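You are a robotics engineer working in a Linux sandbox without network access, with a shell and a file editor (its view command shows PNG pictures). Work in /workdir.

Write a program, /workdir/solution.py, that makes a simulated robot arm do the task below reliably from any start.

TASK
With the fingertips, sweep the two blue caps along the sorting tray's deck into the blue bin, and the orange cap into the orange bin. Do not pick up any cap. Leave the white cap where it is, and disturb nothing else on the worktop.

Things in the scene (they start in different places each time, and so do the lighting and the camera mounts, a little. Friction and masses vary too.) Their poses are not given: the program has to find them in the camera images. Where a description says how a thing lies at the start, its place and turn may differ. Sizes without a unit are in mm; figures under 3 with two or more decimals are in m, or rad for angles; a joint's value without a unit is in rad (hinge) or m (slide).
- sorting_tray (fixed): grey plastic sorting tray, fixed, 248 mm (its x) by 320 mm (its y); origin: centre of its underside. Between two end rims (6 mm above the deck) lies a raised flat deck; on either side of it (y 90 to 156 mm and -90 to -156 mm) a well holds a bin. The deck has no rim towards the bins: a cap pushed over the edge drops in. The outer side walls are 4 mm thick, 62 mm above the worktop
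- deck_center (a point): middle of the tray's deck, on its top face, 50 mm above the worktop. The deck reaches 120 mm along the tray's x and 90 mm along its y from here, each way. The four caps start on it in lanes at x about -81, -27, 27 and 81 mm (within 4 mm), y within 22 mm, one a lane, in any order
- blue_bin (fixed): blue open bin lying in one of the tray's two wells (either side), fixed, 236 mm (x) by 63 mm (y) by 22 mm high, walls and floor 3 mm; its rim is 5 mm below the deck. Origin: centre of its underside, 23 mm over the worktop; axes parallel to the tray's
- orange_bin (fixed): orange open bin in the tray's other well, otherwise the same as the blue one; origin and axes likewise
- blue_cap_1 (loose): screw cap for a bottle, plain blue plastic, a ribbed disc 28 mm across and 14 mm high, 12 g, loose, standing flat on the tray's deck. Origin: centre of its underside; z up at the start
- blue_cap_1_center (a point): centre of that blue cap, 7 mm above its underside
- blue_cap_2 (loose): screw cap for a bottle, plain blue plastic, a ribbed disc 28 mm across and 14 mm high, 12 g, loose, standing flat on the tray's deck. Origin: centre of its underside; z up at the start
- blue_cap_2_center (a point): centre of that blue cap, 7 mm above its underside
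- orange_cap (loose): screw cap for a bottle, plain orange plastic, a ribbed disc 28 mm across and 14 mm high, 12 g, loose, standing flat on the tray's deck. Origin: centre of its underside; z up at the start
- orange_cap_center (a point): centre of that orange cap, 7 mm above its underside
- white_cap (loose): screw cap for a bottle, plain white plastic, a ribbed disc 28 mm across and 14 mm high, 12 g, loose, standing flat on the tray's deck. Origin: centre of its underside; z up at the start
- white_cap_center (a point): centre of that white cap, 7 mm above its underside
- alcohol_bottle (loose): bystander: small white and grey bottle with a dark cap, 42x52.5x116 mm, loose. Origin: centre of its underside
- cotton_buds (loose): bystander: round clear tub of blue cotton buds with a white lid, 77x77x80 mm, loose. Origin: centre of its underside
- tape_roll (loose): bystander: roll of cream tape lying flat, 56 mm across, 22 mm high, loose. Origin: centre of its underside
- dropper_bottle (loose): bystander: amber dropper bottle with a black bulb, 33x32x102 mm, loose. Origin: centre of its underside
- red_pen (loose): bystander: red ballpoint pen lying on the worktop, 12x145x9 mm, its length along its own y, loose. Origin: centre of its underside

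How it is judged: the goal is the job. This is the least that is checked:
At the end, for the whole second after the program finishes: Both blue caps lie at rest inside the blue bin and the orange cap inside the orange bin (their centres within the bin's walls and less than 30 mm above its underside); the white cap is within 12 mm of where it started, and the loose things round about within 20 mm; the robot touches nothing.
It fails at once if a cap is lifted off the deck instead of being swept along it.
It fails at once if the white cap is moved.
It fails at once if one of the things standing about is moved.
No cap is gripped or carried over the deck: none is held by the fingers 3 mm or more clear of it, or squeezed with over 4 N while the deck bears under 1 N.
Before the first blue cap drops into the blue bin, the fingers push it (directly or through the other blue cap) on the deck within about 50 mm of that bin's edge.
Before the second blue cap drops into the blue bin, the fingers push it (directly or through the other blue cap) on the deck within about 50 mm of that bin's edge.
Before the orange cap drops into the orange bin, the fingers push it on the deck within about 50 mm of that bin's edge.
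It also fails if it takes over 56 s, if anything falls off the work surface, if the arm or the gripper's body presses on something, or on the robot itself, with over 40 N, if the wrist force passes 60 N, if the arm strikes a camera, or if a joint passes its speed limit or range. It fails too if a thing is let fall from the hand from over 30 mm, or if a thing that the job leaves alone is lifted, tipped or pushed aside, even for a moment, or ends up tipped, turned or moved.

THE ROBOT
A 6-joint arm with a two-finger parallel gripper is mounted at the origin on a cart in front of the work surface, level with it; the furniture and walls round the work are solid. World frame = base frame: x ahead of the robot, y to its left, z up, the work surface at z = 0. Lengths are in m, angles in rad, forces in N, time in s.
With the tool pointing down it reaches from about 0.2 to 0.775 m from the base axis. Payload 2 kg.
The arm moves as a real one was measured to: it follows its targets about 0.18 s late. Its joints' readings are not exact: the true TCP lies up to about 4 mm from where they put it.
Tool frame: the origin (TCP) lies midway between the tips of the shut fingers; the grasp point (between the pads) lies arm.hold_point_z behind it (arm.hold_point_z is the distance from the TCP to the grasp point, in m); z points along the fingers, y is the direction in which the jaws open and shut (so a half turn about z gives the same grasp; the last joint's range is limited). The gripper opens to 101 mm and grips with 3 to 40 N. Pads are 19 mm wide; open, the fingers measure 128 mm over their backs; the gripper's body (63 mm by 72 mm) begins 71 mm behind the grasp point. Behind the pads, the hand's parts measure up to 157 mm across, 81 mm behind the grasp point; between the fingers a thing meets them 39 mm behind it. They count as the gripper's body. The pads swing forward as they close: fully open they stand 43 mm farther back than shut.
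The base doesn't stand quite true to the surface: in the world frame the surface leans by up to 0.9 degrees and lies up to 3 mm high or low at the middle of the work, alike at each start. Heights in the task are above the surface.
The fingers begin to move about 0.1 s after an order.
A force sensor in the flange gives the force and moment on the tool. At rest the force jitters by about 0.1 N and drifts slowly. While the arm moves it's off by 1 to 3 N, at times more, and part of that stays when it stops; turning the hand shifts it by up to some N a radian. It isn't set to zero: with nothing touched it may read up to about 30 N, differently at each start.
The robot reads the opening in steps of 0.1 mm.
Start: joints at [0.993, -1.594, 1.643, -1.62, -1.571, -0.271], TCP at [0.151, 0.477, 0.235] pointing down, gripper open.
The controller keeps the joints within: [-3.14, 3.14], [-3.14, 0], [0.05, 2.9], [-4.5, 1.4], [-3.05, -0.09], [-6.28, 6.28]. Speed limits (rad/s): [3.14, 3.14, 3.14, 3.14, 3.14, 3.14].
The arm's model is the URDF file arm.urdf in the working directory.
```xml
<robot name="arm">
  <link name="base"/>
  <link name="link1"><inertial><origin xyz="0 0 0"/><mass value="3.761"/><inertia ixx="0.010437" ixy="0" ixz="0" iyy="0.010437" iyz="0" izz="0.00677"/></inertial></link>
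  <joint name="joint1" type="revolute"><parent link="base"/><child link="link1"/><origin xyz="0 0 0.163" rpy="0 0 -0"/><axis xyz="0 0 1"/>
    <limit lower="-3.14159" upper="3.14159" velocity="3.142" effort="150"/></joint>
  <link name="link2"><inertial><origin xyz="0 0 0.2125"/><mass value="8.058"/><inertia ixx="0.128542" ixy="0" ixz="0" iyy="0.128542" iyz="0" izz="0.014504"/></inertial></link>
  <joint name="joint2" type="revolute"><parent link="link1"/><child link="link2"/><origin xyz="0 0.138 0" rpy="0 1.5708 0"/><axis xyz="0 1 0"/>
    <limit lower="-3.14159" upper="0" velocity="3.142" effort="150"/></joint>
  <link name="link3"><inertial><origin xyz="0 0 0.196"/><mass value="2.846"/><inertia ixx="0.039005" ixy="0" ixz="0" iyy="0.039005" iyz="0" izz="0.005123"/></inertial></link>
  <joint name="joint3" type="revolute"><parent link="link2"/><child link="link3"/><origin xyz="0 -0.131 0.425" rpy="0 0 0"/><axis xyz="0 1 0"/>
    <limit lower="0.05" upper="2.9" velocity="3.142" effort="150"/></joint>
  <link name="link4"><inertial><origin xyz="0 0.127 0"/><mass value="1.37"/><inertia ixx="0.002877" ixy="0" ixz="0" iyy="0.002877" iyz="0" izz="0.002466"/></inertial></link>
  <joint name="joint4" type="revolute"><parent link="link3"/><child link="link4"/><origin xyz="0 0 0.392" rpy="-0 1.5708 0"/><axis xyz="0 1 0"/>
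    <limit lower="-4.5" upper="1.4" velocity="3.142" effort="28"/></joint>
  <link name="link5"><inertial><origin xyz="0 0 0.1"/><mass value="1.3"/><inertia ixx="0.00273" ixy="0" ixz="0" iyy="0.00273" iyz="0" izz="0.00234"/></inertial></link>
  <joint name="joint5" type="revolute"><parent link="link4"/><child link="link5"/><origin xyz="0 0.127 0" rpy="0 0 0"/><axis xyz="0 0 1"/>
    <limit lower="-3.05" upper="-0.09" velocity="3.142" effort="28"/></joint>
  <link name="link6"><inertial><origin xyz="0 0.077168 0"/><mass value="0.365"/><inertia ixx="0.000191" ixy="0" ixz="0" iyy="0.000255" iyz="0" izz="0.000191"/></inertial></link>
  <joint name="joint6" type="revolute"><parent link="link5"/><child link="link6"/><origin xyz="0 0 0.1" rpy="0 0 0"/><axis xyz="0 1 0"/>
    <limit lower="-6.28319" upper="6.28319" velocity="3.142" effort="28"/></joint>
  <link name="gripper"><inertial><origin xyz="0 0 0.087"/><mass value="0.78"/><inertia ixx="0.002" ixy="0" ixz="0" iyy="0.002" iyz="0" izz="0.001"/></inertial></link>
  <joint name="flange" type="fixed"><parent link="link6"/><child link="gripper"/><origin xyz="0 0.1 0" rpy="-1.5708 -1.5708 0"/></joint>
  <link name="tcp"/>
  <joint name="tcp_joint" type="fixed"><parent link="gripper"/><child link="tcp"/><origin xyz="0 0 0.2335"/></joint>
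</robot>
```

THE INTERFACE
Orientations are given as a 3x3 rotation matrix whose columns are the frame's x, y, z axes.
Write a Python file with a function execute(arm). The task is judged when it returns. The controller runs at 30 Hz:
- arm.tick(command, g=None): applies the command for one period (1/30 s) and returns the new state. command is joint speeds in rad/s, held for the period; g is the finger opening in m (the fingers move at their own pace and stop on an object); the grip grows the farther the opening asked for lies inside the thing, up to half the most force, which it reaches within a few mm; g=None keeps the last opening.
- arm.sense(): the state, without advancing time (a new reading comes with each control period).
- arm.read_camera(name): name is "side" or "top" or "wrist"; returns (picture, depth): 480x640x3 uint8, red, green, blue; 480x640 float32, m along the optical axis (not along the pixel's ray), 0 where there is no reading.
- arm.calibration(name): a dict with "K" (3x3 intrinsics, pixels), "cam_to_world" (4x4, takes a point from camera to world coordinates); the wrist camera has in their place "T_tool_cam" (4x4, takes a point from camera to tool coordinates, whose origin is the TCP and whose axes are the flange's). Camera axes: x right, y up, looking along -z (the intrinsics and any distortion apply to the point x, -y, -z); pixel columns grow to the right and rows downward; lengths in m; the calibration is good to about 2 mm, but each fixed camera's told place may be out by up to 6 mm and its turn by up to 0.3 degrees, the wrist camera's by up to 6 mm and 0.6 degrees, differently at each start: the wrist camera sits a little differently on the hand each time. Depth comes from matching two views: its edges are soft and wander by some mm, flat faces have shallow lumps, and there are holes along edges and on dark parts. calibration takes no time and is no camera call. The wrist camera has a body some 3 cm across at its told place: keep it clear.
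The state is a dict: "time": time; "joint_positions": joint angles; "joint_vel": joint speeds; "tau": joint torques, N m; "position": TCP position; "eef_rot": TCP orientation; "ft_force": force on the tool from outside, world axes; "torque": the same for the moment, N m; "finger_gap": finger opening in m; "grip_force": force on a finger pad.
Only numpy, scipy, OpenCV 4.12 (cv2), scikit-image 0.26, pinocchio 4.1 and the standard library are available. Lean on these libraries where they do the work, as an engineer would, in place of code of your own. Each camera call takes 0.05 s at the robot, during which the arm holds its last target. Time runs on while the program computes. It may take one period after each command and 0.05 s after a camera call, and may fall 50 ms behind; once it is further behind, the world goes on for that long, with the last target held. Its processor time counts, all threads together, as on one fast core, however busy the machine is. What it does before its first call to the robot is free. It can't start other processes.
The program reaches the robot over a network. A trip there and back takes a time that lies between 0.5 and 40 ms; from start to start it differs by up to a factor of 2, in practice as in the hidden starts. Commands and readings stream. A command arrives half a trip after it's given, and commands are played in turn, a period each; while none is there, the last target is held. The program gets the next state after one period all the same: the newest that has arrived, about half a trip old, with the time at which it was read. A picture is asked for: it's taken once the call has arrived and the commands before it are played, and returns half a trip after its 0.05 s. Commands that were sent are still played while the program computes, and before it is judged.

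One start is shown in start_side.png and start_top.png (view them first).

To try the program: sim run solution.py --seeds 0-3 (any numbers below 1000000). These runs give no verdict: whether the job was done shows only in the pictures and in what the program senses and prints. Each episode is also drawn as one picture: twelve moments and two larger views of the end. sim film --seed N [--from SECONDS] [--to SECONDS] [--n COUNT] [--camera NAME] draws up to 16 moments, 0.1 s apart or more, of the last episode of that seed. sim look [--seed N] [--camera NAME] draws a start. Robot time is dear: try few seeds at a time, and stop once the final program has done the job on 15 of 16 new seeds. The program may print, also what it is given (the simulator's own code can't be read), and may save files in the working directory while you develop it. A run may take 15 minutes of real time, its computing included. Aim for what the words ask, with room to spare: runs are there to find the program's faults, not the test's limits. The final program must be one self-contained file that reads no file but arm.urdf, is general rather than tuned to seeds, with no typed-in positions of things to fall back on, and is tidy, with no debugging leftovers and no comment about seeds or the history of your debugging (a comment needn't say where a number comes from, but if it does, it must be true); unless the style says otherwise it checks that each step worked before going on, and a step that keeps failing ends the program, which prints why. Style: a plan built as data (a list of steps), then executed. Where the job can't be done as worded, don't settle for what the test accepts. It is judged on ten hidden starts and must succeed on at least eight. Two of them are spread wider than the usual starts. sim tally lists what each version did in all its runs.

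View /workdir/start_side.png

View /workdir/start_top.png

```bash
cd /workdir; ls -la; sim --help; sim run --help; sim look --help; nproc
```

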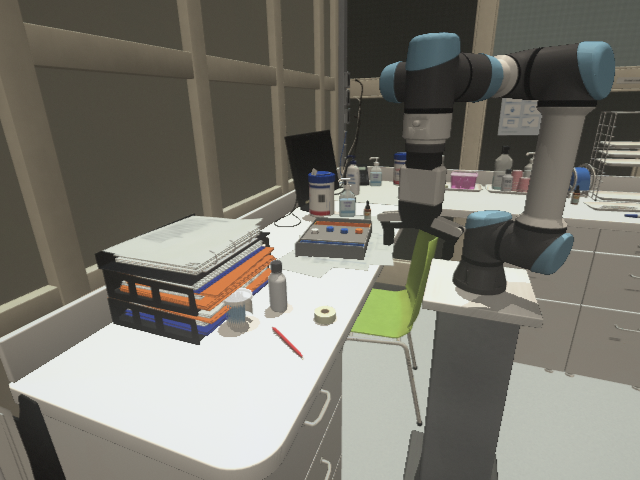

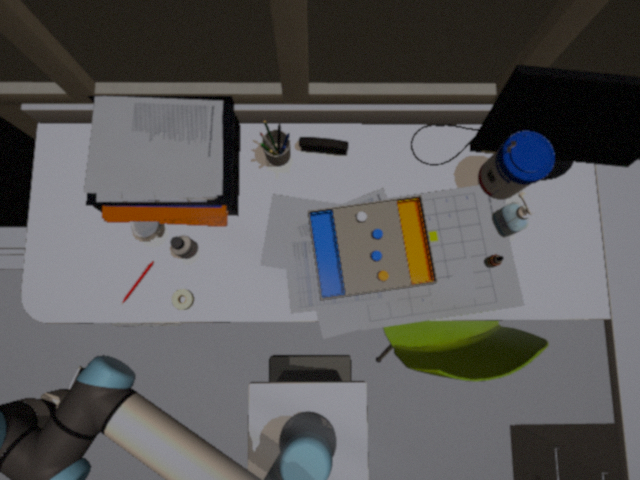

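```text
total 824
drwxr-xr-x  3 agent agent   4096 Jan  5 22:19 .
drwxr-xr-x 23 root  root    4096 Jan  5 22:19 ..
-rw-r--r--  1 agent agent   2854 Jan  1  1970 arm.urdf
drwxr-xr-x  2 agent agent   4096 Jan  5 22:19 pics
-rw-r--r--  1 agent agent 369476 Jan  1  1970 start_side.png
-rw-r--r--  1 agent agent 452950 Jan  1  1970 start_top.png
usage: sim [-h] {run,look,film,tally} ...

positional arguments:
  {run,look,film,tally}

options:
  -h, --help            show this help message and exit
usage: sim run [-h] [--seeds SEEDS] [--film] program

positional arguments:
  program

options:
  -h, --help     show this help message and exit
  --seeds SEEDS
  --film
usage: sim look [-h] [--seed SEED] [--camera CAMERA]

options:
  -h, --help       show this help message and exit
  --seed SEED
  --camera CAMERA
4
```

```bash
cd /workdir; mkdir -p d; cat > grab.py <<'E'
import numpy as np, pickle, time
def execute(arm):
    D={}
    for n in ("top","side","wrist"):
        D[n]=[arm.read_camera(n) for _ in range(3)]; D[n+"_cal"]=arm.calibration(n)
    D['s']=arm.sense()
    print(D['s'],D['top_cal'],D['wrist_cal'],D['side_cal'])
    f="d/g_%d.pkl"%int(abs(D['top_cal']['cam_to_world'][0][3])*1e7+abs(D['s']['ft_force'][0])*1e3)
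    print(f)
    pickle.dump(D,open(f,"wb"))
E
sim run grab.py --seeds 0-3; ls d pics; for s in 4 5 6 7 8 9; do sim look --seed $s --camera top; done; sim look --seed 0 --camera wrist
```

```text
seed 0: ran (1.78 s)
  peaks (forces smoothed over 0.04 s; joint_speed as a share of its limit): {'wrist_N': 0.02, 'joint_speed': 0.0}
  printed:
    {'time': 0.4833, 'joint_positions': array([ 0.992712, -1.593888,  1.6434  , -1.6203  , -1.5708  , -0.271308]), 'joint_vel': array([-7.99745457e-04,  1.01853444e-03, -2.90643054e-04,  3.28135518e-04,
            5.84021191e-04,  9.77144916e-05]), 'tau': array([-6.31178528e-02, -2.14669444e+01, -2.24996617e+01, -2.37022305e+00,
           -3.55711125e-02, -1.49648319e-02]), 'position': array([0.15098738, 0.47665185, 0.23498809]), 'eef_rot': array([[ 3.01987044e-01,  9.53312029e-01, -1.47358230e-06],
           [ 9.53312029e-01, -3.01987044e-01, -8.98089663e-06],
           [-9.00659955e-06,  1.30733070e-06, -1.00000000e+00]]), 'ft_force': array([  8.89617475,  16.85686269, -29.00579617]), 'torque': array([ 0.44029986, -0.51796017, -0.17627476]), 'grip_force': 0.0, 'finger_gap': 0.10079999999999999} {'K': array([[488.51384774,   0.        , 323.1432337 ],
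           [  0.        , 488.51384774, 238.21594646],
           [  0.        ,   0.        ,   1.        ]]), 'cam_to_world': array([[ 0.00258967,  0.98452518, -0.17522404,  0.31154066],
           [-0.99998439,  0.0016819 , -0.00532891, -0.02400689],
           [-0.00495173,  0.17523511,  0.98451416,  1.36188726],
           [ 0.        ,  0.        ,  0.        ,  1.        ]])} {'K': array([[523.94420829,   0.        , 317.68756728],
           [  0.        , 523.94420829, 240.77698808],
           [  0.        ,   0.        ,   1.        ]]), 'T_tool_cam': array([[-4.88927961e-05,  9.06514237e-01,  4.22175243e-01,
             9.72135735e-02],
           [ 9.99998883e-01, -5.86382868e-04,  1.37491994e-03,
            -2.44963248e-02],
           [ 1.49394083e-03,  4.22174839e-01, -9.06513195e-01,
            -1.73387529e-01],
           [ 0.00000000e+00,  0.00000000e+00,  0.00000000e+00,
             1.00000000e+00]])} {'K': array([[367.65655267,   0.        , 315.70283194],
           [  0.        , 367.65655267, 235.62345681],
           [  0.        ,   0.        ,   1.        ]]), 'cam_to_world': array([[-0.93333734,  0.10535909, -0.34319217,  0.06452424],
           [-0.35872841, -0.31092372,  0.88013656,  1.13032913],
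           [-0.0139762 ,  0.9445771 ,  0.32799202,  0.50342293],
           [ 0.        ,  0.        ,  0.        ,  1.        ]])}
    d/g_3124302.pkl
seed 1: ran (1.77 s)
  peaks (forces smoothed over 0.04 s; joint_speed as a share of its limit): {'wrist_N': 0.02, 'joint_speed': 0.0}
  printed:
    {'time': 0.475, 'joint_positions': array([ 0.9927  , -1.5939  ,  1.6434  , -1.6203  , -1.5708  , -0.271296]), 'joint_vel': array([-7.34550249e-04, -8.90792502e-04, -1.02059584e-03, -5.62822507e-04,
            4.11694775e-05,  6.68750625e-04]), 'tau': array([-7.96529661e-02, -2.14730901e+01, -2.25099958e+01, -2.39453422e+00,
           -7.40730322e-03,  2.87644597e-03]), 'position': array([0.15099263, 0.47664931, 0.23499387]), 'eef_rot': array([[ 3.02009924e-01,  9.53304781e-01,  5.08347705e-06],
           [ 9.53304781e-01, -3.02009924e-01,  1.06917376e-06],
           [ 2.55450898e-06,  4.52320189e-06, -1.00000000e+00]]), 'ft_force': array([  2.58722526, -16.29152258,  -7.51746047]), 'torque': array([-0.18245486,  0.06287428, -0.18497978]), 'grip_force': 0.0, 'finger_gap': 0.10079999999999999} {'K': array([[488.51384774,   0.        , 323.1432337 ],
           [  0.        , 488.51384774, 238.21594646],
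           [  0.        ,   0.        ,   1.        ]]), 'cam_to_world': array([[-1.90940729e-02,  9.88348851e-01, -1.51003198e-01,
             3.11303115e-01],
           [-9.99811735e-01, -1.93962615e-02, -5.28429707e-04,
            -3.46647031e-02],
           [-3.45117041e-03,  1.50964679e-01,  9.88533133e-01,
             1.35732684e+00],
           [ 0.00000000e+00,  0.00000000e+00,  0.00000000e+00,
             1.00000000e+00]])} {'K': array([[523.94420829,   0.        , 317.68756728],
           [  0.        , 523.94420829, 240.77698808],
           [  0.        ,   0.        ,   1.        ]]), 'T_tool_cam': array([[-4.88927961e-05,  9.06514237e-01,  4.22175243e-01,
             9.72136104e-02],
           [ 9.99998883e-01, -5.86382868e-04,  1.37491994e-03,
            -2.44969106e-02],
           [ 1.49394083e-03,  4.22174839e-01, -9.06513195e-01,
            -1.73387398e-01],
           [ 0.00000000e+00,  0.00000000e+00,  0.00000000e+00,
             1.00000000e+00]])} {'K': array([[367.65655267,   0.        , 315.70283194],
           [  0.        , 367.65655267, 235.62345681],
           [  0.        ,   0.        ,   1.        ]]), 'cam_to_world': array([[-0.93946426,  0.11299314, -0.32348022,  0.08217717],
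           [-0.34257247, -0.32941335,  0.87984712,  1.13515261],
           [-0.00714201,  0.93740034,  0.34818041,  0.52660741],
           [ 0.        ,  0.        ,  0.        ,  1.        ]])}
    d/g_3115618.pkl
seed 2: ran (1.78 s)
  peaks (forces smoothed over 0.04 s; joint_speed as a share of its limit): {'wrist_N': 0.02, 'joint_speed': 0.0}
  printed:
    {'time': 0.4833, 'joint_positions': array([ 0.992688, -1.5939  ,  1.643412, -1.6203  , -1.570776, -0.271284]), 'joint_vel': array([-1.22438685e-03, -1.70257839e-04, -2.76598613e-04, -3.43445905e-04,
           -5.13402899e-04, -6.34667182e-05]), 'tau': array([-4.96483393e-02, -2.14530543e+01, -2.25135589e+01, -2.39577188e+00,
           -3.80827503e-03, -1.99174438e-03]), 'position': array([0.15098933, 0.47664833, 0.23498797]), 'eef_rot': array([[ 3.02032803e-01,  9.53297532e-01, -2.15737459e-05],
           [ 9.53297533e-01, -3.02032803e-01,  4.13371418e-06],
           [-2.57531941e-06, -2.18147160e-05, -1.00000000e+00]]), 'ft_force': array([ -0.60641605,  -6.38453499, -24.76556504]), 'torque': array([ 0.19823464,  0.33540843, -0.09562527]), 'grip_force': 0.0, 'finger_gap': 0.10079999999999999} {'K': array([[488.51384774,   0.        , 323.1432337 ],
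           [  0.        , 488.51384774, 238.21594646],
           [  0.        ,   0.        ,   1.        ]]), 'cam_to_world': array([[-0.02907322,  0.98489331, -0.1707042 ,  0.29766293],
           [-0.99946383, -0.03121582, -0.00988035, -0.04239847],
           [-0.01505976,  0.17032542,  0.98527278,  1.38618219],
           [ 0.        ,  0.        ,  0.        ,  1.        ]])} {'K': array([[523.94420829,   0.        , 317.68756728],
           [  0.        , 523.94420829, 240.77698808],
           [  0.        ,   0.        ,   1.        ]]), 'T_tool_cam': array([[-4.88927961e-05,  9.06514237e-01,  4.22175243e-01,
             9.72134643e-02],
           [ 9.99998883e-01, -5.86382868e-04,  1.37491994e-03,
            -2.44981386e-02],
           [ 1.49394083e-03,  4.22174839e-01, -9.06513195e-01,
            -1.73387019e-01],
           [ 0.00000000e+00,  0.00000000e+00,  0.00000000e+00,
             1.00000000e+00]])} {'K': array([[367.65655267,   0.        , 315.70283194],
           [  0.        , 367.65655267, 235.62345681],
           [  0.        ,   0.        ,   1.        ]]), 'cam_to_world': array([[-0.93172789,  0.10164838, -0.3486413 ,  0.08724121],
           [-0.36234047, -0.32455537,  0.87371231,  1.13013576],
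           [-0.02434196,  0.94038897,  0.33922861,  0.52164255],
           [ 0.        ,  0.        ,  0.        ,  1.        ]])}
    d/g_2977235.pkl
seed 3: ran (1.77 s)
  peaks (forces smoothed over 0.04 s; joint_speed as a share of its limit): {'wrist_N': 0.02, 'joint_speed': 0.0}
  printed:
    {'time': 0.475, 'joint_positions': array([ 0.992676, -1.593888,  1.6434  , -1.6203  , -1.5708  , -0.271308]), 'joint_vel': array([ 0.00022024, -0.0001895 , -0.00027236,  0.00058786, -0.0005787 ,
            0.00013413]), 'tau': array([ -0.07351323, -21.48244247, -22.51577631,  -2.37607351,
            -0.02611153,   0.02847419]), 'position': array([0.15100454, 0.47664641, 0.23498809]), 'eef_rot': array([[ 3.02021363e-01,  9.53301157e-01, -1.47390561e-06],
           [ 9.53301157e-01, -3.02021363e-01, -8.98084357e-06],
           [-9.00659955e-06,  1.30733070e-06, -1.00000000e+00]]), 'ft_force': array([ 8.33999764, -0.37430712,  0.80086809]), 'torque': array([ 0.00088297, -0.10357876, -0.06215941]), 'grip_force': 0.0, 'finger_gap': 0.10079999999999999} {'K': array([[488.51384774,   0.        , 323.1432337 ],
           [  0.        , 488.51384774, 238.21594646],
           [  0.        ,   0.        ,   1.        ]]), 'cam_to_world': array([[-0.01237683,  0.9873469 , -0.15809146,  0.31289769],
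           [-0.9998516 , -0.01411501, -0.00987669, -0.04278757],
           [-0.01198319,  0.15794576,  0.98737508,  1.38104972],
           [ 0.        ,  0.        ,  0.        ,  1.        ]])} {'K': array([[523.94420829,   0.        , 317.68756728],
           [  0.        , 523.94420829, 240.77698808],
           [  0.        ,   0.        ,   1.        ]]), 'T_tool_cam': array([[-4.88927961e-05,  9.06514237e-01,  4.22175243e-01,
             9.72137176e-02],
           [ 9.99998883e-01, -5.86382868e-04,  1.37491994e-03,
            -2.44968796e-02],
           [ 1.49394083e-03,  4.22174839e-01, -9.06513195e-01,
            -1.73387461e-01],
           [ 0.00000000e+00,  0.00000000e+00,  0.00000000e+00,
             1.00000000e+00]])} {'K': array([[367.65655267,   0.        , 315.70283194],
           [  0.        , 367.65655267, 235.62345681],
           [  0.        ,   0.        ,   1.        ]]), 'cam_to_world': array([[-0.92163526,  0.15668737, -0.35501763,  0.06418384],
           [-0.38711328, -0.30745314,  0.86926169,  1.12770279],
           [ 0.02705104,  0.93857426,  0.34401542,  0.51839154],
           [ 0.        ,  0.        ,  0.        ,  1.        ]])}
    d/g_3137316.pkl
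4 run
d:
g_2977235.pkl
g_3115618.pkl
g_3124302.pkl
g_3137316.pkl

pics:
picture: /workdir/pics/look_1.png
picture: /workdir/pics/look_2.png
picture: /workdir/pics/look_3.png
picture: /workdir/pics/look_4.png
picture: /workdir/pics/look_5.png
picture: /workdir/pics/look_6.png
picture: /workdir/pics/look_7.png
```

```bash
cd /workdir; python3 -c "
import cv2,numpy as np
I=[cv2.imread(f'pics/look_{i}.png') for i in range(1,8)]
print([i.shape for i in I])
cv2.imwrite('d/m.png',np.vstack([np.hstack(I[:3]),np.hstack(I[3:6])]))"; ls pics
```

View /workdir/d/m.png

View /workdir/pics/look_7.png

```text
[(480, 640, 3), (480, 640, 3), (480, 640, 3), (480, 640, 3), (480, 640, 3), (480, 640, 3), (480, 640, 3)]
look_1.png
look_2.png
look_3.png
look_4.png
look_5.png
look_6.png
look_7.png
```

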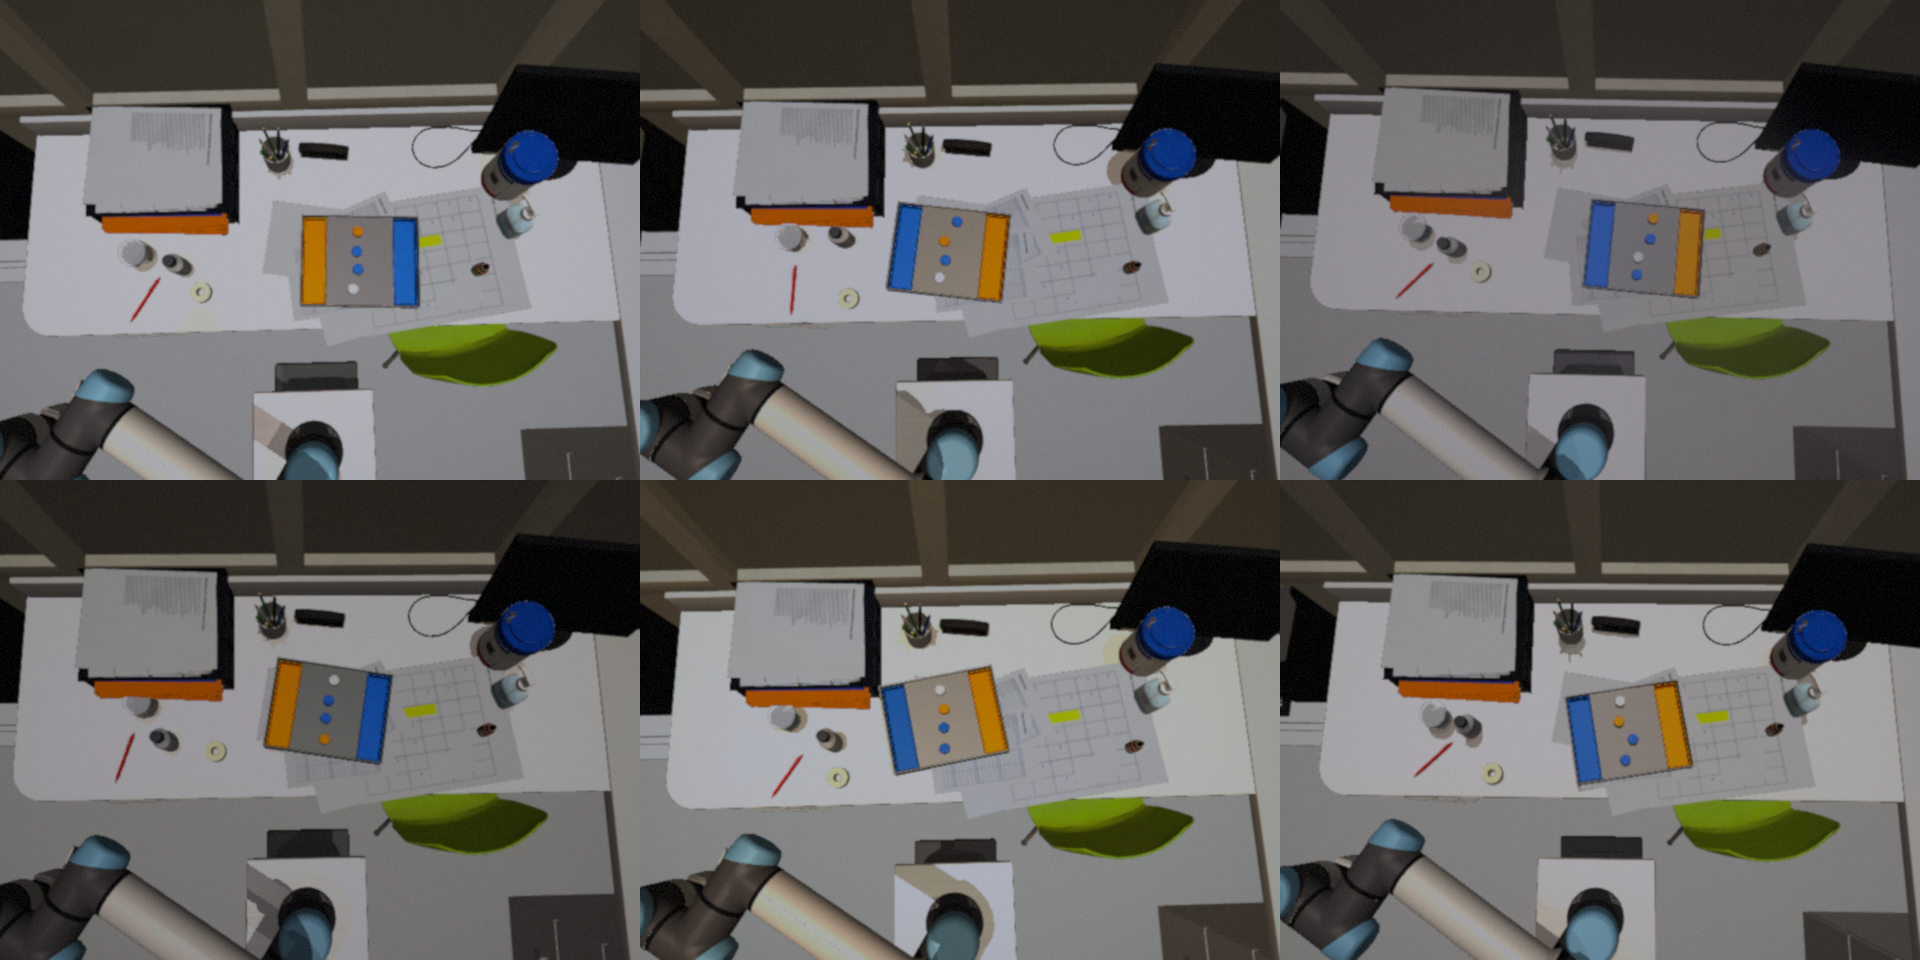

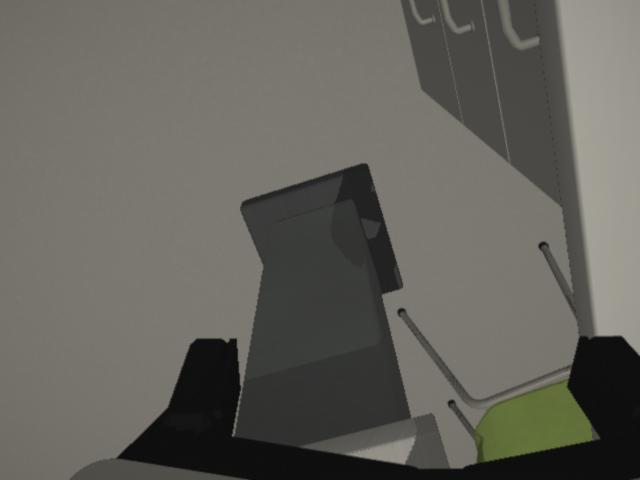

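```bash
cd /workdir; cat > an.py <<'E'
import numpy as np,cv2,pickle,glob
rows=[]
for f in sorted(glob.glob('d/g_*.pkl')):
    D=pickle.load(open(f,'rb')); rgb,d=D['top'][0]; K=D['top_cal']['K'];T=D['top_cal']['cam_to_world']
    v,u=np.mgrid[:480,:640]
    P=np.stack([(u-K[0,2])/K[0,0]*d,-(v-K[1,2])/K[1,1]*d,-d],-1)@T[:3,:3].T+T[:3,3]
    h=cv2.applyColorMap(np.clip(P[...,2]/.25*255,0,255).astype('u1'),cv2.COLORMAP_TURBO);h[d==0]=0
    rows.append(np.hstack([rgb[50:350,:,::-1],h[50:350]]))
    print(f,[P[a].round(3) for a in [(150,160),(190,210),(155,530),(140,275),(215,515),(100,560)]])
    hsv=cv2.cvtColor(rgb,cv2.COLOR_RGB2HSV)
    print([(tuple(hsv[255,x].tolist()),int(P[255,x,2]*1000)) for x in range(250,450,8)])
cv2.imwrite('d/m.png',np.vstack(rows))
E
python3 an.py
```

View /workdir/d/m.png

```text
d/g_2977235.pkl [array([0.742, 0.377, 0.208]), array([0.632, 0.248, 0.212]), array([ 0.695, -0.552,  0.214]), array([0.82 , 0.101, 0.051]), array([ 0.566, -0.543,  0.105]), array([ 0.807, -0.608,  0.282])]
[((28, 18, 188), 6), ((30, 19, 186), 4), ((28, 19, 186), 9), ((18, 31, 163), 8), ((20, 34, 164), 10), ((20, 38, 162), 15), ((20, 34, 163), 22), ((21, 33, 156), 22), ((20, 30, 155), 16), ((20, 36, 158), 20), ((20, 36, 129), 36), ((13, 255, 149), 34), ((14, 255, 193), 32), ((15, 255, 171), 40), ((8, 29, 97), 55), ((12, 27, 95), 53), ((12, 26, 97), 55), ((16, 30, 95), 58), ((14, 35, 95), 59), ((18, 32, 97), 57), ((15, 32, 97), 53), ((14, 30, 92), 62), ((109, 216, 98), 35), ((109, 213, 134), 29), ((109, 224, 132), 26)]
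d/g_3115618.pkl [array([0.716, 0.364, 0.2  ]), array([0.617, 0.244, 0.18 ]), array([ 0.685, -0.547,  0.198]), array([0.799, 0.097, 0.03 ]), array([ 0.556, -0.54 ,  0.094]), array([ 0.801, -0.604,  0.256])]
[((16, 61, 105), 17), ((14, 255, 187), 27), ((13, 255, 186), 25), ((13, 255, 183), 18), ((15, 23, 89), 41), ((17, 19, 92), 37), ((16, 30, 95), 40), ((19, 30, 93), 44), ((108, 198, 125), 62), ((13, 25, 92), 45), ((14, 35, 95), 48), ((14, 35, 95), 44), ((9, 26, 97), 43), ((108, 203, 133), 26), ((117, 31, 74), 36), ((17, 51, 105), 17), ((19, 38, 142), 5), ((18, 53, 158), 4), ((20, 52, 157), 0), ((18, 54, 157), 3), ((19, 56, 155), 0), ((19, 53, 145), -1), ((18, 50, 138), -2), ((19, 55, 154), -2), ((19, 55, 157), -4)]
d/g_3124302.pkl [array([0.739, 0.389, 0.206]), array([0.635, 0.258, 0.211]), array([ 0.726, -0.527,  0.209]), array([0.809, 0.115, 0.097]), array([ 0.605, -0.534,  0.075]), array([ 0.822, -0.562,  0.31 ])]
[((13, 32, 182), 0), ((16, 34, 186), 9), ((16, 30, 181), 6), ((17, 34, 158), 12), ((20, 34, 157), 12), ((15, 32, 159), 9), ((15, 36, 158), 17), ((15, 31, 150), 20), ((14, 24, 141), 14), ((12, 34, 152), 12), ((15, 33, 156), 13), ((13, 16, 141), 18), ((10, 153, 118), 42), ((13, 255, 208), 25), ((13, 255, 204), 27), ((15, 255, 154), 35), ((15, 12, 87), 51), ((10, 8, 90), 56), ((23, 11, 92), 60), ((24, 14, 88), 54), ((106, 249, 132), 65), ((20, 9, 85), 60), ((6, 14, 89), 53), ((6, 14, 92), 52), ((109, 201, 127), 44)]
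d/g_3137316.pkl [array([0.734, 0.379, 0.201]), array([0.626, 0.248, 0.209]), array([ 0.702, -0.547,  0.211]), array([0.806, 0.103, 0.066]), array([ 0.573, -0.542,  0.1  ]), array([ 0.81 , -0.594,  0.289])]
[((13, 26, 176), 2), ((9, 23, 178), 4), ((12, 25, 175), 4), ((12, 27, 158), 1381), ((9, 27, 158), 8), ((10, 24, 157), 15), ((11, 28, 156), 15), ((11, 24, 150), 15), ((10, 174, 136), 44), ((13, 255, 210), 34), ((14, 255, 215), 35), ((173, 26, 126), 48), ((173, 19, 123), 62), ((169, 17, 122), 52), ((166, 23, 124), 50), ((170, 19, 122), 54), ((176, 17, 121), 54), ((176, 17, 121), 56), ((176, 15, 117), 54), ((161, 17, 120), 59), ((109, 177, 117), 51), ((109, 163, 119), 50), ((120, 54, 94), 55), ((15, 30, 155), 16), ((13, 27, 151), 8)]
```

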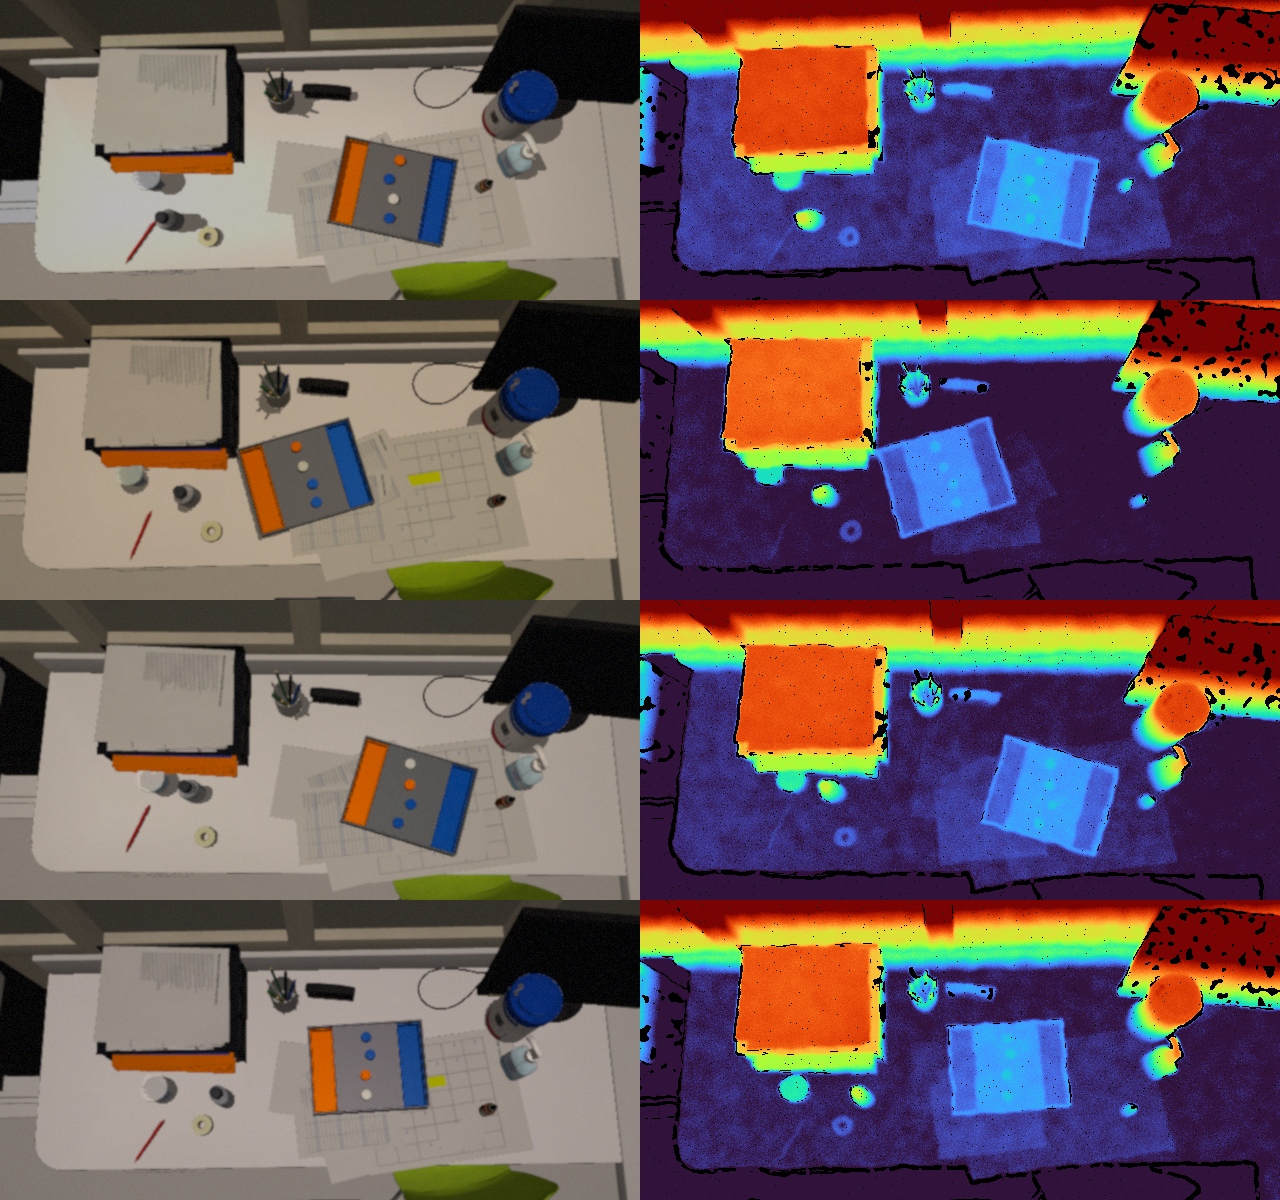

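```bash
cd /workdir; cat > base.py <<'E'
import cv2, pickle
import numpy as np
import pinocchio as pin
DT=1/30
def down(yaw):
    c,s=np.cos(yaw),np.sin(yaw)
    return np.array([[c,s,0],[s,-c,0],[0,0,-1.]])
class Robot:
    def __init__(self,arm):
        self.model=pin.buildModelFromUrdf("arm.urdf"); self.data=self.model.createData(); self.tcp=self.model.getFrameId("tcp")
        self.arm=arm; self.state=arm.sense(); self.q=np.array(self.state["joint_positions"])
        self.p=np.array(self.state["position"]); R=self.state["eef_rot"]; self.yaw=np.arctan2(R[1,0],R[0,0])
    def ik(self,p,yaw):
        q=self.q.copy();R=down(yaw)
        for _ in range(20):
            J=pin.computeFrameJacobian(self.model,self.data,q,self.tcp,pin.LOCAL_WORLD_ALIGNED)
            pin.framesForwardKinematics(self.model,self.data,q);M=self.data.oMf[self.tcp]
            e=np.r_[p-M.translation,pin.log3(R@M.rotation.T)]
            if np.linalg.norm(e)<1e-6:return q
            q+=np.linalg.solve(J,e)
    def move(self,p,yaw,T,g=None):
        p0,y0=self.p,self.yaw;p=np.array(p);n=int(T/DT)
        for t in np.arange(1,n+1)/n:
            s=t**3*(10-15*t+6*t*t);q=self.ik(p0+s*(p-p0),y0+s*(yaw-y0))
            self.state=self.arm.tick((q-self.q)/DT,g);self.q=q
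        self.p,self.yaw=p,yaw
        E=[]
        for _ in range(18):
            self.state=self.arm.tick(np.zeros(6));E.append(np.linalg.norm(self.state['position']-p)*1e3)
        print(np.round(E,2),self.state['finger_gap'])
def execute(arm):
    r=Robot(arm)
    rgb,d=arm.read_camera('top');c=arm.calibration('top');K=c['K'];T=c['cam_to_world']
    D={'top':(rgb,d,c),'w':[],'cal':arm.calibration('wrist')}
    v,u=np.mgrid[:480,:640]
    P=np.stack([(u-K[0,2])/K[0,0]*d,-(v-K[1,2])/K[1,1]*d,-d],-1)@T[:3,:3].T+T[:3,3]
    hsv=cv2.cvtColor(rgb,cv2.COLOR_RGB2HSV);C=[]
    for lo,hi in((98,122),(5,25)):
        m=(cv2.inRange(hsv,(lo,140,50),(hi,255,255))>0)&(P[...,2]<.08)&(P[...,2]>0)
        n,l,st,_=cv2.connectedComponentsWithStats(m.astype('u1'));C.append(P[l==1+st[1:,4].argmax()].mean(0))
    c=(C[0]+C[1])/2;a=C[0]-C[1];a[2]=0;a/=np.linalg.norm(a);a*=np.sign(a[1]);yaw=np.arctan2(a[1],a[0]);c[2]=0
    print(c,yaw)
    def snap():D['w'].append((*arm.read_camera('wrist'),arm.sense(),arm.read_camera('side')[0]))
    r.move(r.p+[0,0,.07],r.yaw,.7)
    r.move(c+[0,0,.3],yaw,2.2)
    r.move(c+.02*a+[0,0,.25],yaw,.7);snap()
    r.move(c-.02*a+[0,0,.25],yaw-np.pi,2.6);snap()
    r.move(c-.04*a+[0,0,.12],yaw-np.pi,1.5,.014);snap()
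    r.move(c-.06*a+[0,0,.075],yaw-np.pi,1);snap()
    f0=r.state['ft_force'].copy();L=[]
    for i in range(130):
        r.p=r.p-[0,0,.008*DT];q=r.ik(r.p,r.yaw);r.state=s=arm.tick((q-r.q)/DT);r.q=q
        L.append((r.p[2]*1e3,s['position'][2]*1e3,*(s['ft_force']-f0),s['finger_gap']*1e3))
        if (s['ft_force']-f0)[2]>3:break
    for i in range(12):
        r.p=r.p+[0,0,.02*DT];q=r.ik(r.p,r.yaw);r.state=s=arm.tick((q-r.q)/DT);r.q=q
        L.append((r.p[2]*1e3,s['position'][2]*1e3,*(s['ft_force']-f0),s['finger_gap']*1e3))
    np.set_printoptions(suppress=True);print(np.round(L[:-20:5]+L[-20:],2));snap()
    r.move(r.p+[0,0,.03],r.yaw,1,0);snap()
    pickle.dump(D,open('d/w_%d.pkl'%int(T[0,3]*1e7),'wb'))
E
sim run base.py --seeds 0-1; python3 -c "
import pickle,glob,cv2,numpy as np
R=[]
for f in glob.glob('d/w_*'):
    D=pickle.load(open(f,'rb'));R.append(np.hstack([D['w'][i][0] for i in (0,1,3)]))
R.append(np.hstack([D['w'][2][0],D['w'][4][0],cv2.resize(D['w'][3][3][170:290,240:400],(640,480),interpolation=cv2.INTER_CUBIC)]))
cv2.imwrite('d/m.png',np.vstack(R)[...,::-1])"
```

View /workdir/d/m.png

```text
seed 0: ran (19.73 s)
  peaks (forces smoothed over 0.04 s; joint_speed as a share of its limit): {'wrist_N': 13.35, 'joint_speed': 0.69}
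  printed:
    [ 0.53001027 -0.25298103  0.        ] 1.2772322708953783
    [7.34 5.28 3.74 2.64 1.85 1.3  0.92 0.63 0.44 0.3  0.21 0.13 0.1  0.06
     0.05 0.02 0.04 0.01] 0.10079999999999999
    [5.35 3.81 2.71 1.9  1.32 0.9  0.64 0.44 0.32 0.21 0.15 0.12 0.06 0.06
     0.05 0.03 0.02 0.03] 0.10079999999999999
    [5.7  4.08 2.88 2.06 1.48 1.04 0.73 0.5  0.34 0.24 0.17 0.13 0.09 0.05
     0.05 0.05 0.02 0.03] 0.10079999999999999
    [0.16 0.13 0.08 0.07 0.04 0.03 0.03 0.04 0.02 0.01 0.03 0.03 0.01 0.02
     0.02 0.02 0.01 0.01] 0.10079999999999999
    [2.33 1.63 1.15 0.83 0.58 0.38 0.29 0.2  0.13 0.12 0.07 0.07 0.02 0.02
     0.03 0.01 0.02 0.03] 0.013999999999999999
    [2.36 1.67 1.19 0.83 0.59 0.41 0.27 0.2  0.13 0.09 0.08 0.06 0.03 0.03
     0.01 0.03 0.04 0.03] 0.013999999999999999
    [[74.73 75.   -0.02 -0.04 -0.18 14.  ]
     [73.4  74.58 -0.05 -0.12  0.35 14.  ]
     [72.07 73.45  0.42 -0.3   0.11 14.  ]
     [70.73 72.13  0.17 -0.73  0.07 14.  ]
     [69.4  70.8  -0.55  0.05  0.07 14.  ]
     [68.07 69.45 -0.24 -0.19 -0.04 14.  ]
     [66.73 68.14  0.19 -0.52  0.05 14.  ]
     [65.4  66.82 -0.25 -0.18  0.56 14.  ]
     [64.07 65.46 -0.25  0.26  0.17 14.  ]
     [62.73 64.14 -0.34 -0.07  0.37 14.  ]
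     [61.4  62.81 -0.12 -0.32  0.19 14.  ]
     [60.07 61.48 -0.13 -0.54 -0.02 14.  ]
     [58.73 60.14 -0.12 -0.38  0.   14.  ]
     [57.4  58.8  -0.19 -0.25 -0.09 14.  ]
     [56.07 57.47 -0.63 -0.31  0.03 14.  ]
     [54.73 56.14  0.03 -0.66  0.21 14.  ]
     [53.4  54.82 -0.47 -0.34  0.25 14.  ]
     [52.07 53.48  0.45 -0.84 -0.1  14.  ]
     [50.73 52.14  0.1  -0.38  0.18 14.  ]
     [49.4  50.82  0.17  0.11 -0.05 14.  ]
     [49.13 50.55 -0.09 -0.12  0.06 14.  ]
     [48.87 50.27 -0.17 -0.28 -0.   14.  ]
     [48.6  50.01  0.17 -0.45 -0.05 14.  ]
     [48.33 49.74  0.11 -0.1   0.02 14.  ]
     [48.07 49.48  0.   -0.25 -0.11 14.  ]
     [47.8  49.21 -0.18 -0.29  0.51 14.  ]
     [47.53 49.09 -1.86  1.69  7.75 14.  ]
     [48.2  49.04 -2.93  2.76 11.5  14.14]
     [48.87 49.02 -4.14  3.7  13.78 14.14]
     [49.53 49.03 -4.02  3.51 12.89 14.14]
     [50.2  49.06 -2.82  2.49  9.27 14.14]
     [50.87 49.14 -1.81  1.18  4.49 14.14]
     [51.53 49.25 -0.25 -0.58  0.07 14.  ]
     [52.2  49.47 -0.12 -0.3  -0.35 14.  ]
     [52.87 49.85  0.31 -0.36 -0.32 14.  ]
     [53.53 50.36 -0.03  0.1   0.04 14.  ]
     [54.2  50.92 -0.05  0.12 -0.3  14.  ]
     [54.87 51.52  0.06 -0.17 -0.35 14.  ]
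     [55.53 52.14  0.02 -0.37 -0.4  14.  ]]
    [1.42 1.   0.7  0.51 0.34 0.26 0.17 0.11 0.07 0.05 0.05 0.03 0.03 0.02
     0.02 0.02 0.02 0.03] -0.0
seed 1: ran (19.49 s)
  peaks (forces smoothed over 0.04 s; joint_speed as a share of its limit): {'wrist_N': 14.22, 'joint_speed': 0.69}
  printed:
    [0.54955568 0.01555611 0.        ] 1.8409752586253392
    [7.34 5.27 3.75 2.63 1.85 1.3  0.9  0.63 0.45 0.3  0.21 0.14 0.1  0.05
     0.05 0.04 0.01 0.01] 0.10079999999999999
    [3.99 2.83 2.   1.41 0.98 0.69 0.51 0.34 0.23 0.16 0.14 0.08 0.05 0.04
     0.04 0.03 0.02 0.02] 0.10079999999999999
    [5.69 4.07 2.89 2.05 1.49 1.03 0.71 0.5  0.35 0.22 0.2  0.13 0.09 0.06
     0.06 0.02 0.02 0.03] 0.10079999999999999
    [0.18 0.12 0.07 0.06 0.05 0.03 0.03 0.02 0.03 0.03 0.02 0.02 0.02 0.02
     0.02 0.   0.02 0.01] 0.10079999999999999
    [2.33 1.65 1.18 0.81 0.56 0.41 0.28 0.21 0.14 0.11 0.07 0.07 0.02 0.03
     0.02 0.03 0.02 0.02] 0.013999999999999999
    [2.37 1.68 1.18 0.84 0.59 0.4  0.29 0.22 0.14 0.1  0.08 0.05 0.03 0.04
     0.03 0.03 0.02 0.02] 0.013999999999999999
    [[74.73 75.01 -0.3   0.1  -0.   14.  ]
     [73.4  74.59  0.01 -0.28 -0.14 14.  ]
     [72.07 73.44 -0.22 -0.09  0.27 14.  ]
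     [70.73 72.14  0.04 -0.07 -0.03 14.  ]
     [69.4  70.8  -0.4  -0.2   0.07 14.  ]
     [68.07 69.47 -0.06 -0.16 -0.38 14.  ]
     [66.73 68.14  0.09 -0.22 -0.6  14.  ]
     [65.4  66.8   0.23 -0.22 -0.26 14.  ]
     [64.07 65.48 -0.42 -0.08 -0.23 14.  ]
     [62.73 64.13 -0.04  0.02 -0.15 14.  ]
     [61.4  62.82 -0.42  0.11 -0.62 14.  ]
     [60.07 61.47 -0.35  0.17 -0.17 14.  ]
     [58.73 60.13 -0.06 -0.3  -0.61 14.  ]
     [57.4  58.82 -0.13 -0.2  -0.05 14.  ]
     [56.07 57.46 -0.23 -0.49 -0.11 14.  ]
     [54.73 56.15 -0.21 -0.12 -0.61 14.  ]
     [53.4  54.8  -0.16 -0.54 -0.31 14.  ]
     [52.07 53.46 -0.48 -0.43 -0.5  14.  ]
     [51.27 52.69 -0.39  0.   -0.54 14.  ]
     [51.   52.41 -0.16 -0.13 -0.83 14.  ]
     [50.73 52.13 -0.16  0.05 -0.44 14.  ]
     [50.47 51.88 -0.41 -0.46 -0.56 14.  ]
     [50.2  51.61 -0.42 -0.37 -0.53 14.  ]
     [49.93 51.33 -0.49  0.19 -0.57 14.  ]
     [49.67 51.09 -0.22 -0.35 -0.32 14.  ]
     [49.4  50.89 -3.02  0.7   7.25 14.  ]
     [50.07 50.85 -5.1   1.02 11.66 14.14]
     [50.73 50.81 -6.52  1.56 14.18 14.14]
     [51.4  50.85 -5.98  1.42 13.06 14.14]
     [52.07 50.89 -4.65  0.41  9.11 14.14]
     [52.73 50.96 -2.62  0.33  3.41 14.14]
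     [53.4  51.06 -0.58 -0.38 -0.51 14.  ]
     [54.07 51.32 -0.7  -0.48 -0.77 14.  ]
     [54.73 51.72 -0.69  0.03 -0.38 14.  ]
     [55.4  52.23 -0.35  0.02 -0.66 14.  ]
     [56.07 52.78 -0.4   0.01 -0.7  14.  ]
     [56.73 53.39 -0.34 -0.35 -0.73 14.  ]
     [57.4  54.02 -0.33 -0.46 -0.34 14.  ]]
    [1.42 1.   0.7  0.51 0.34 0.23 0.16 0.11 0.07 0.05 0.02 0.02 0.02 0.
     0.01 0.01 0.01 0.01] -0.0
seed 0 drawn, picture: /workdir/pics/film_6_0.png
seed 1 drawn, picture: /workdir/pics/film_6_1.png
2 run
```

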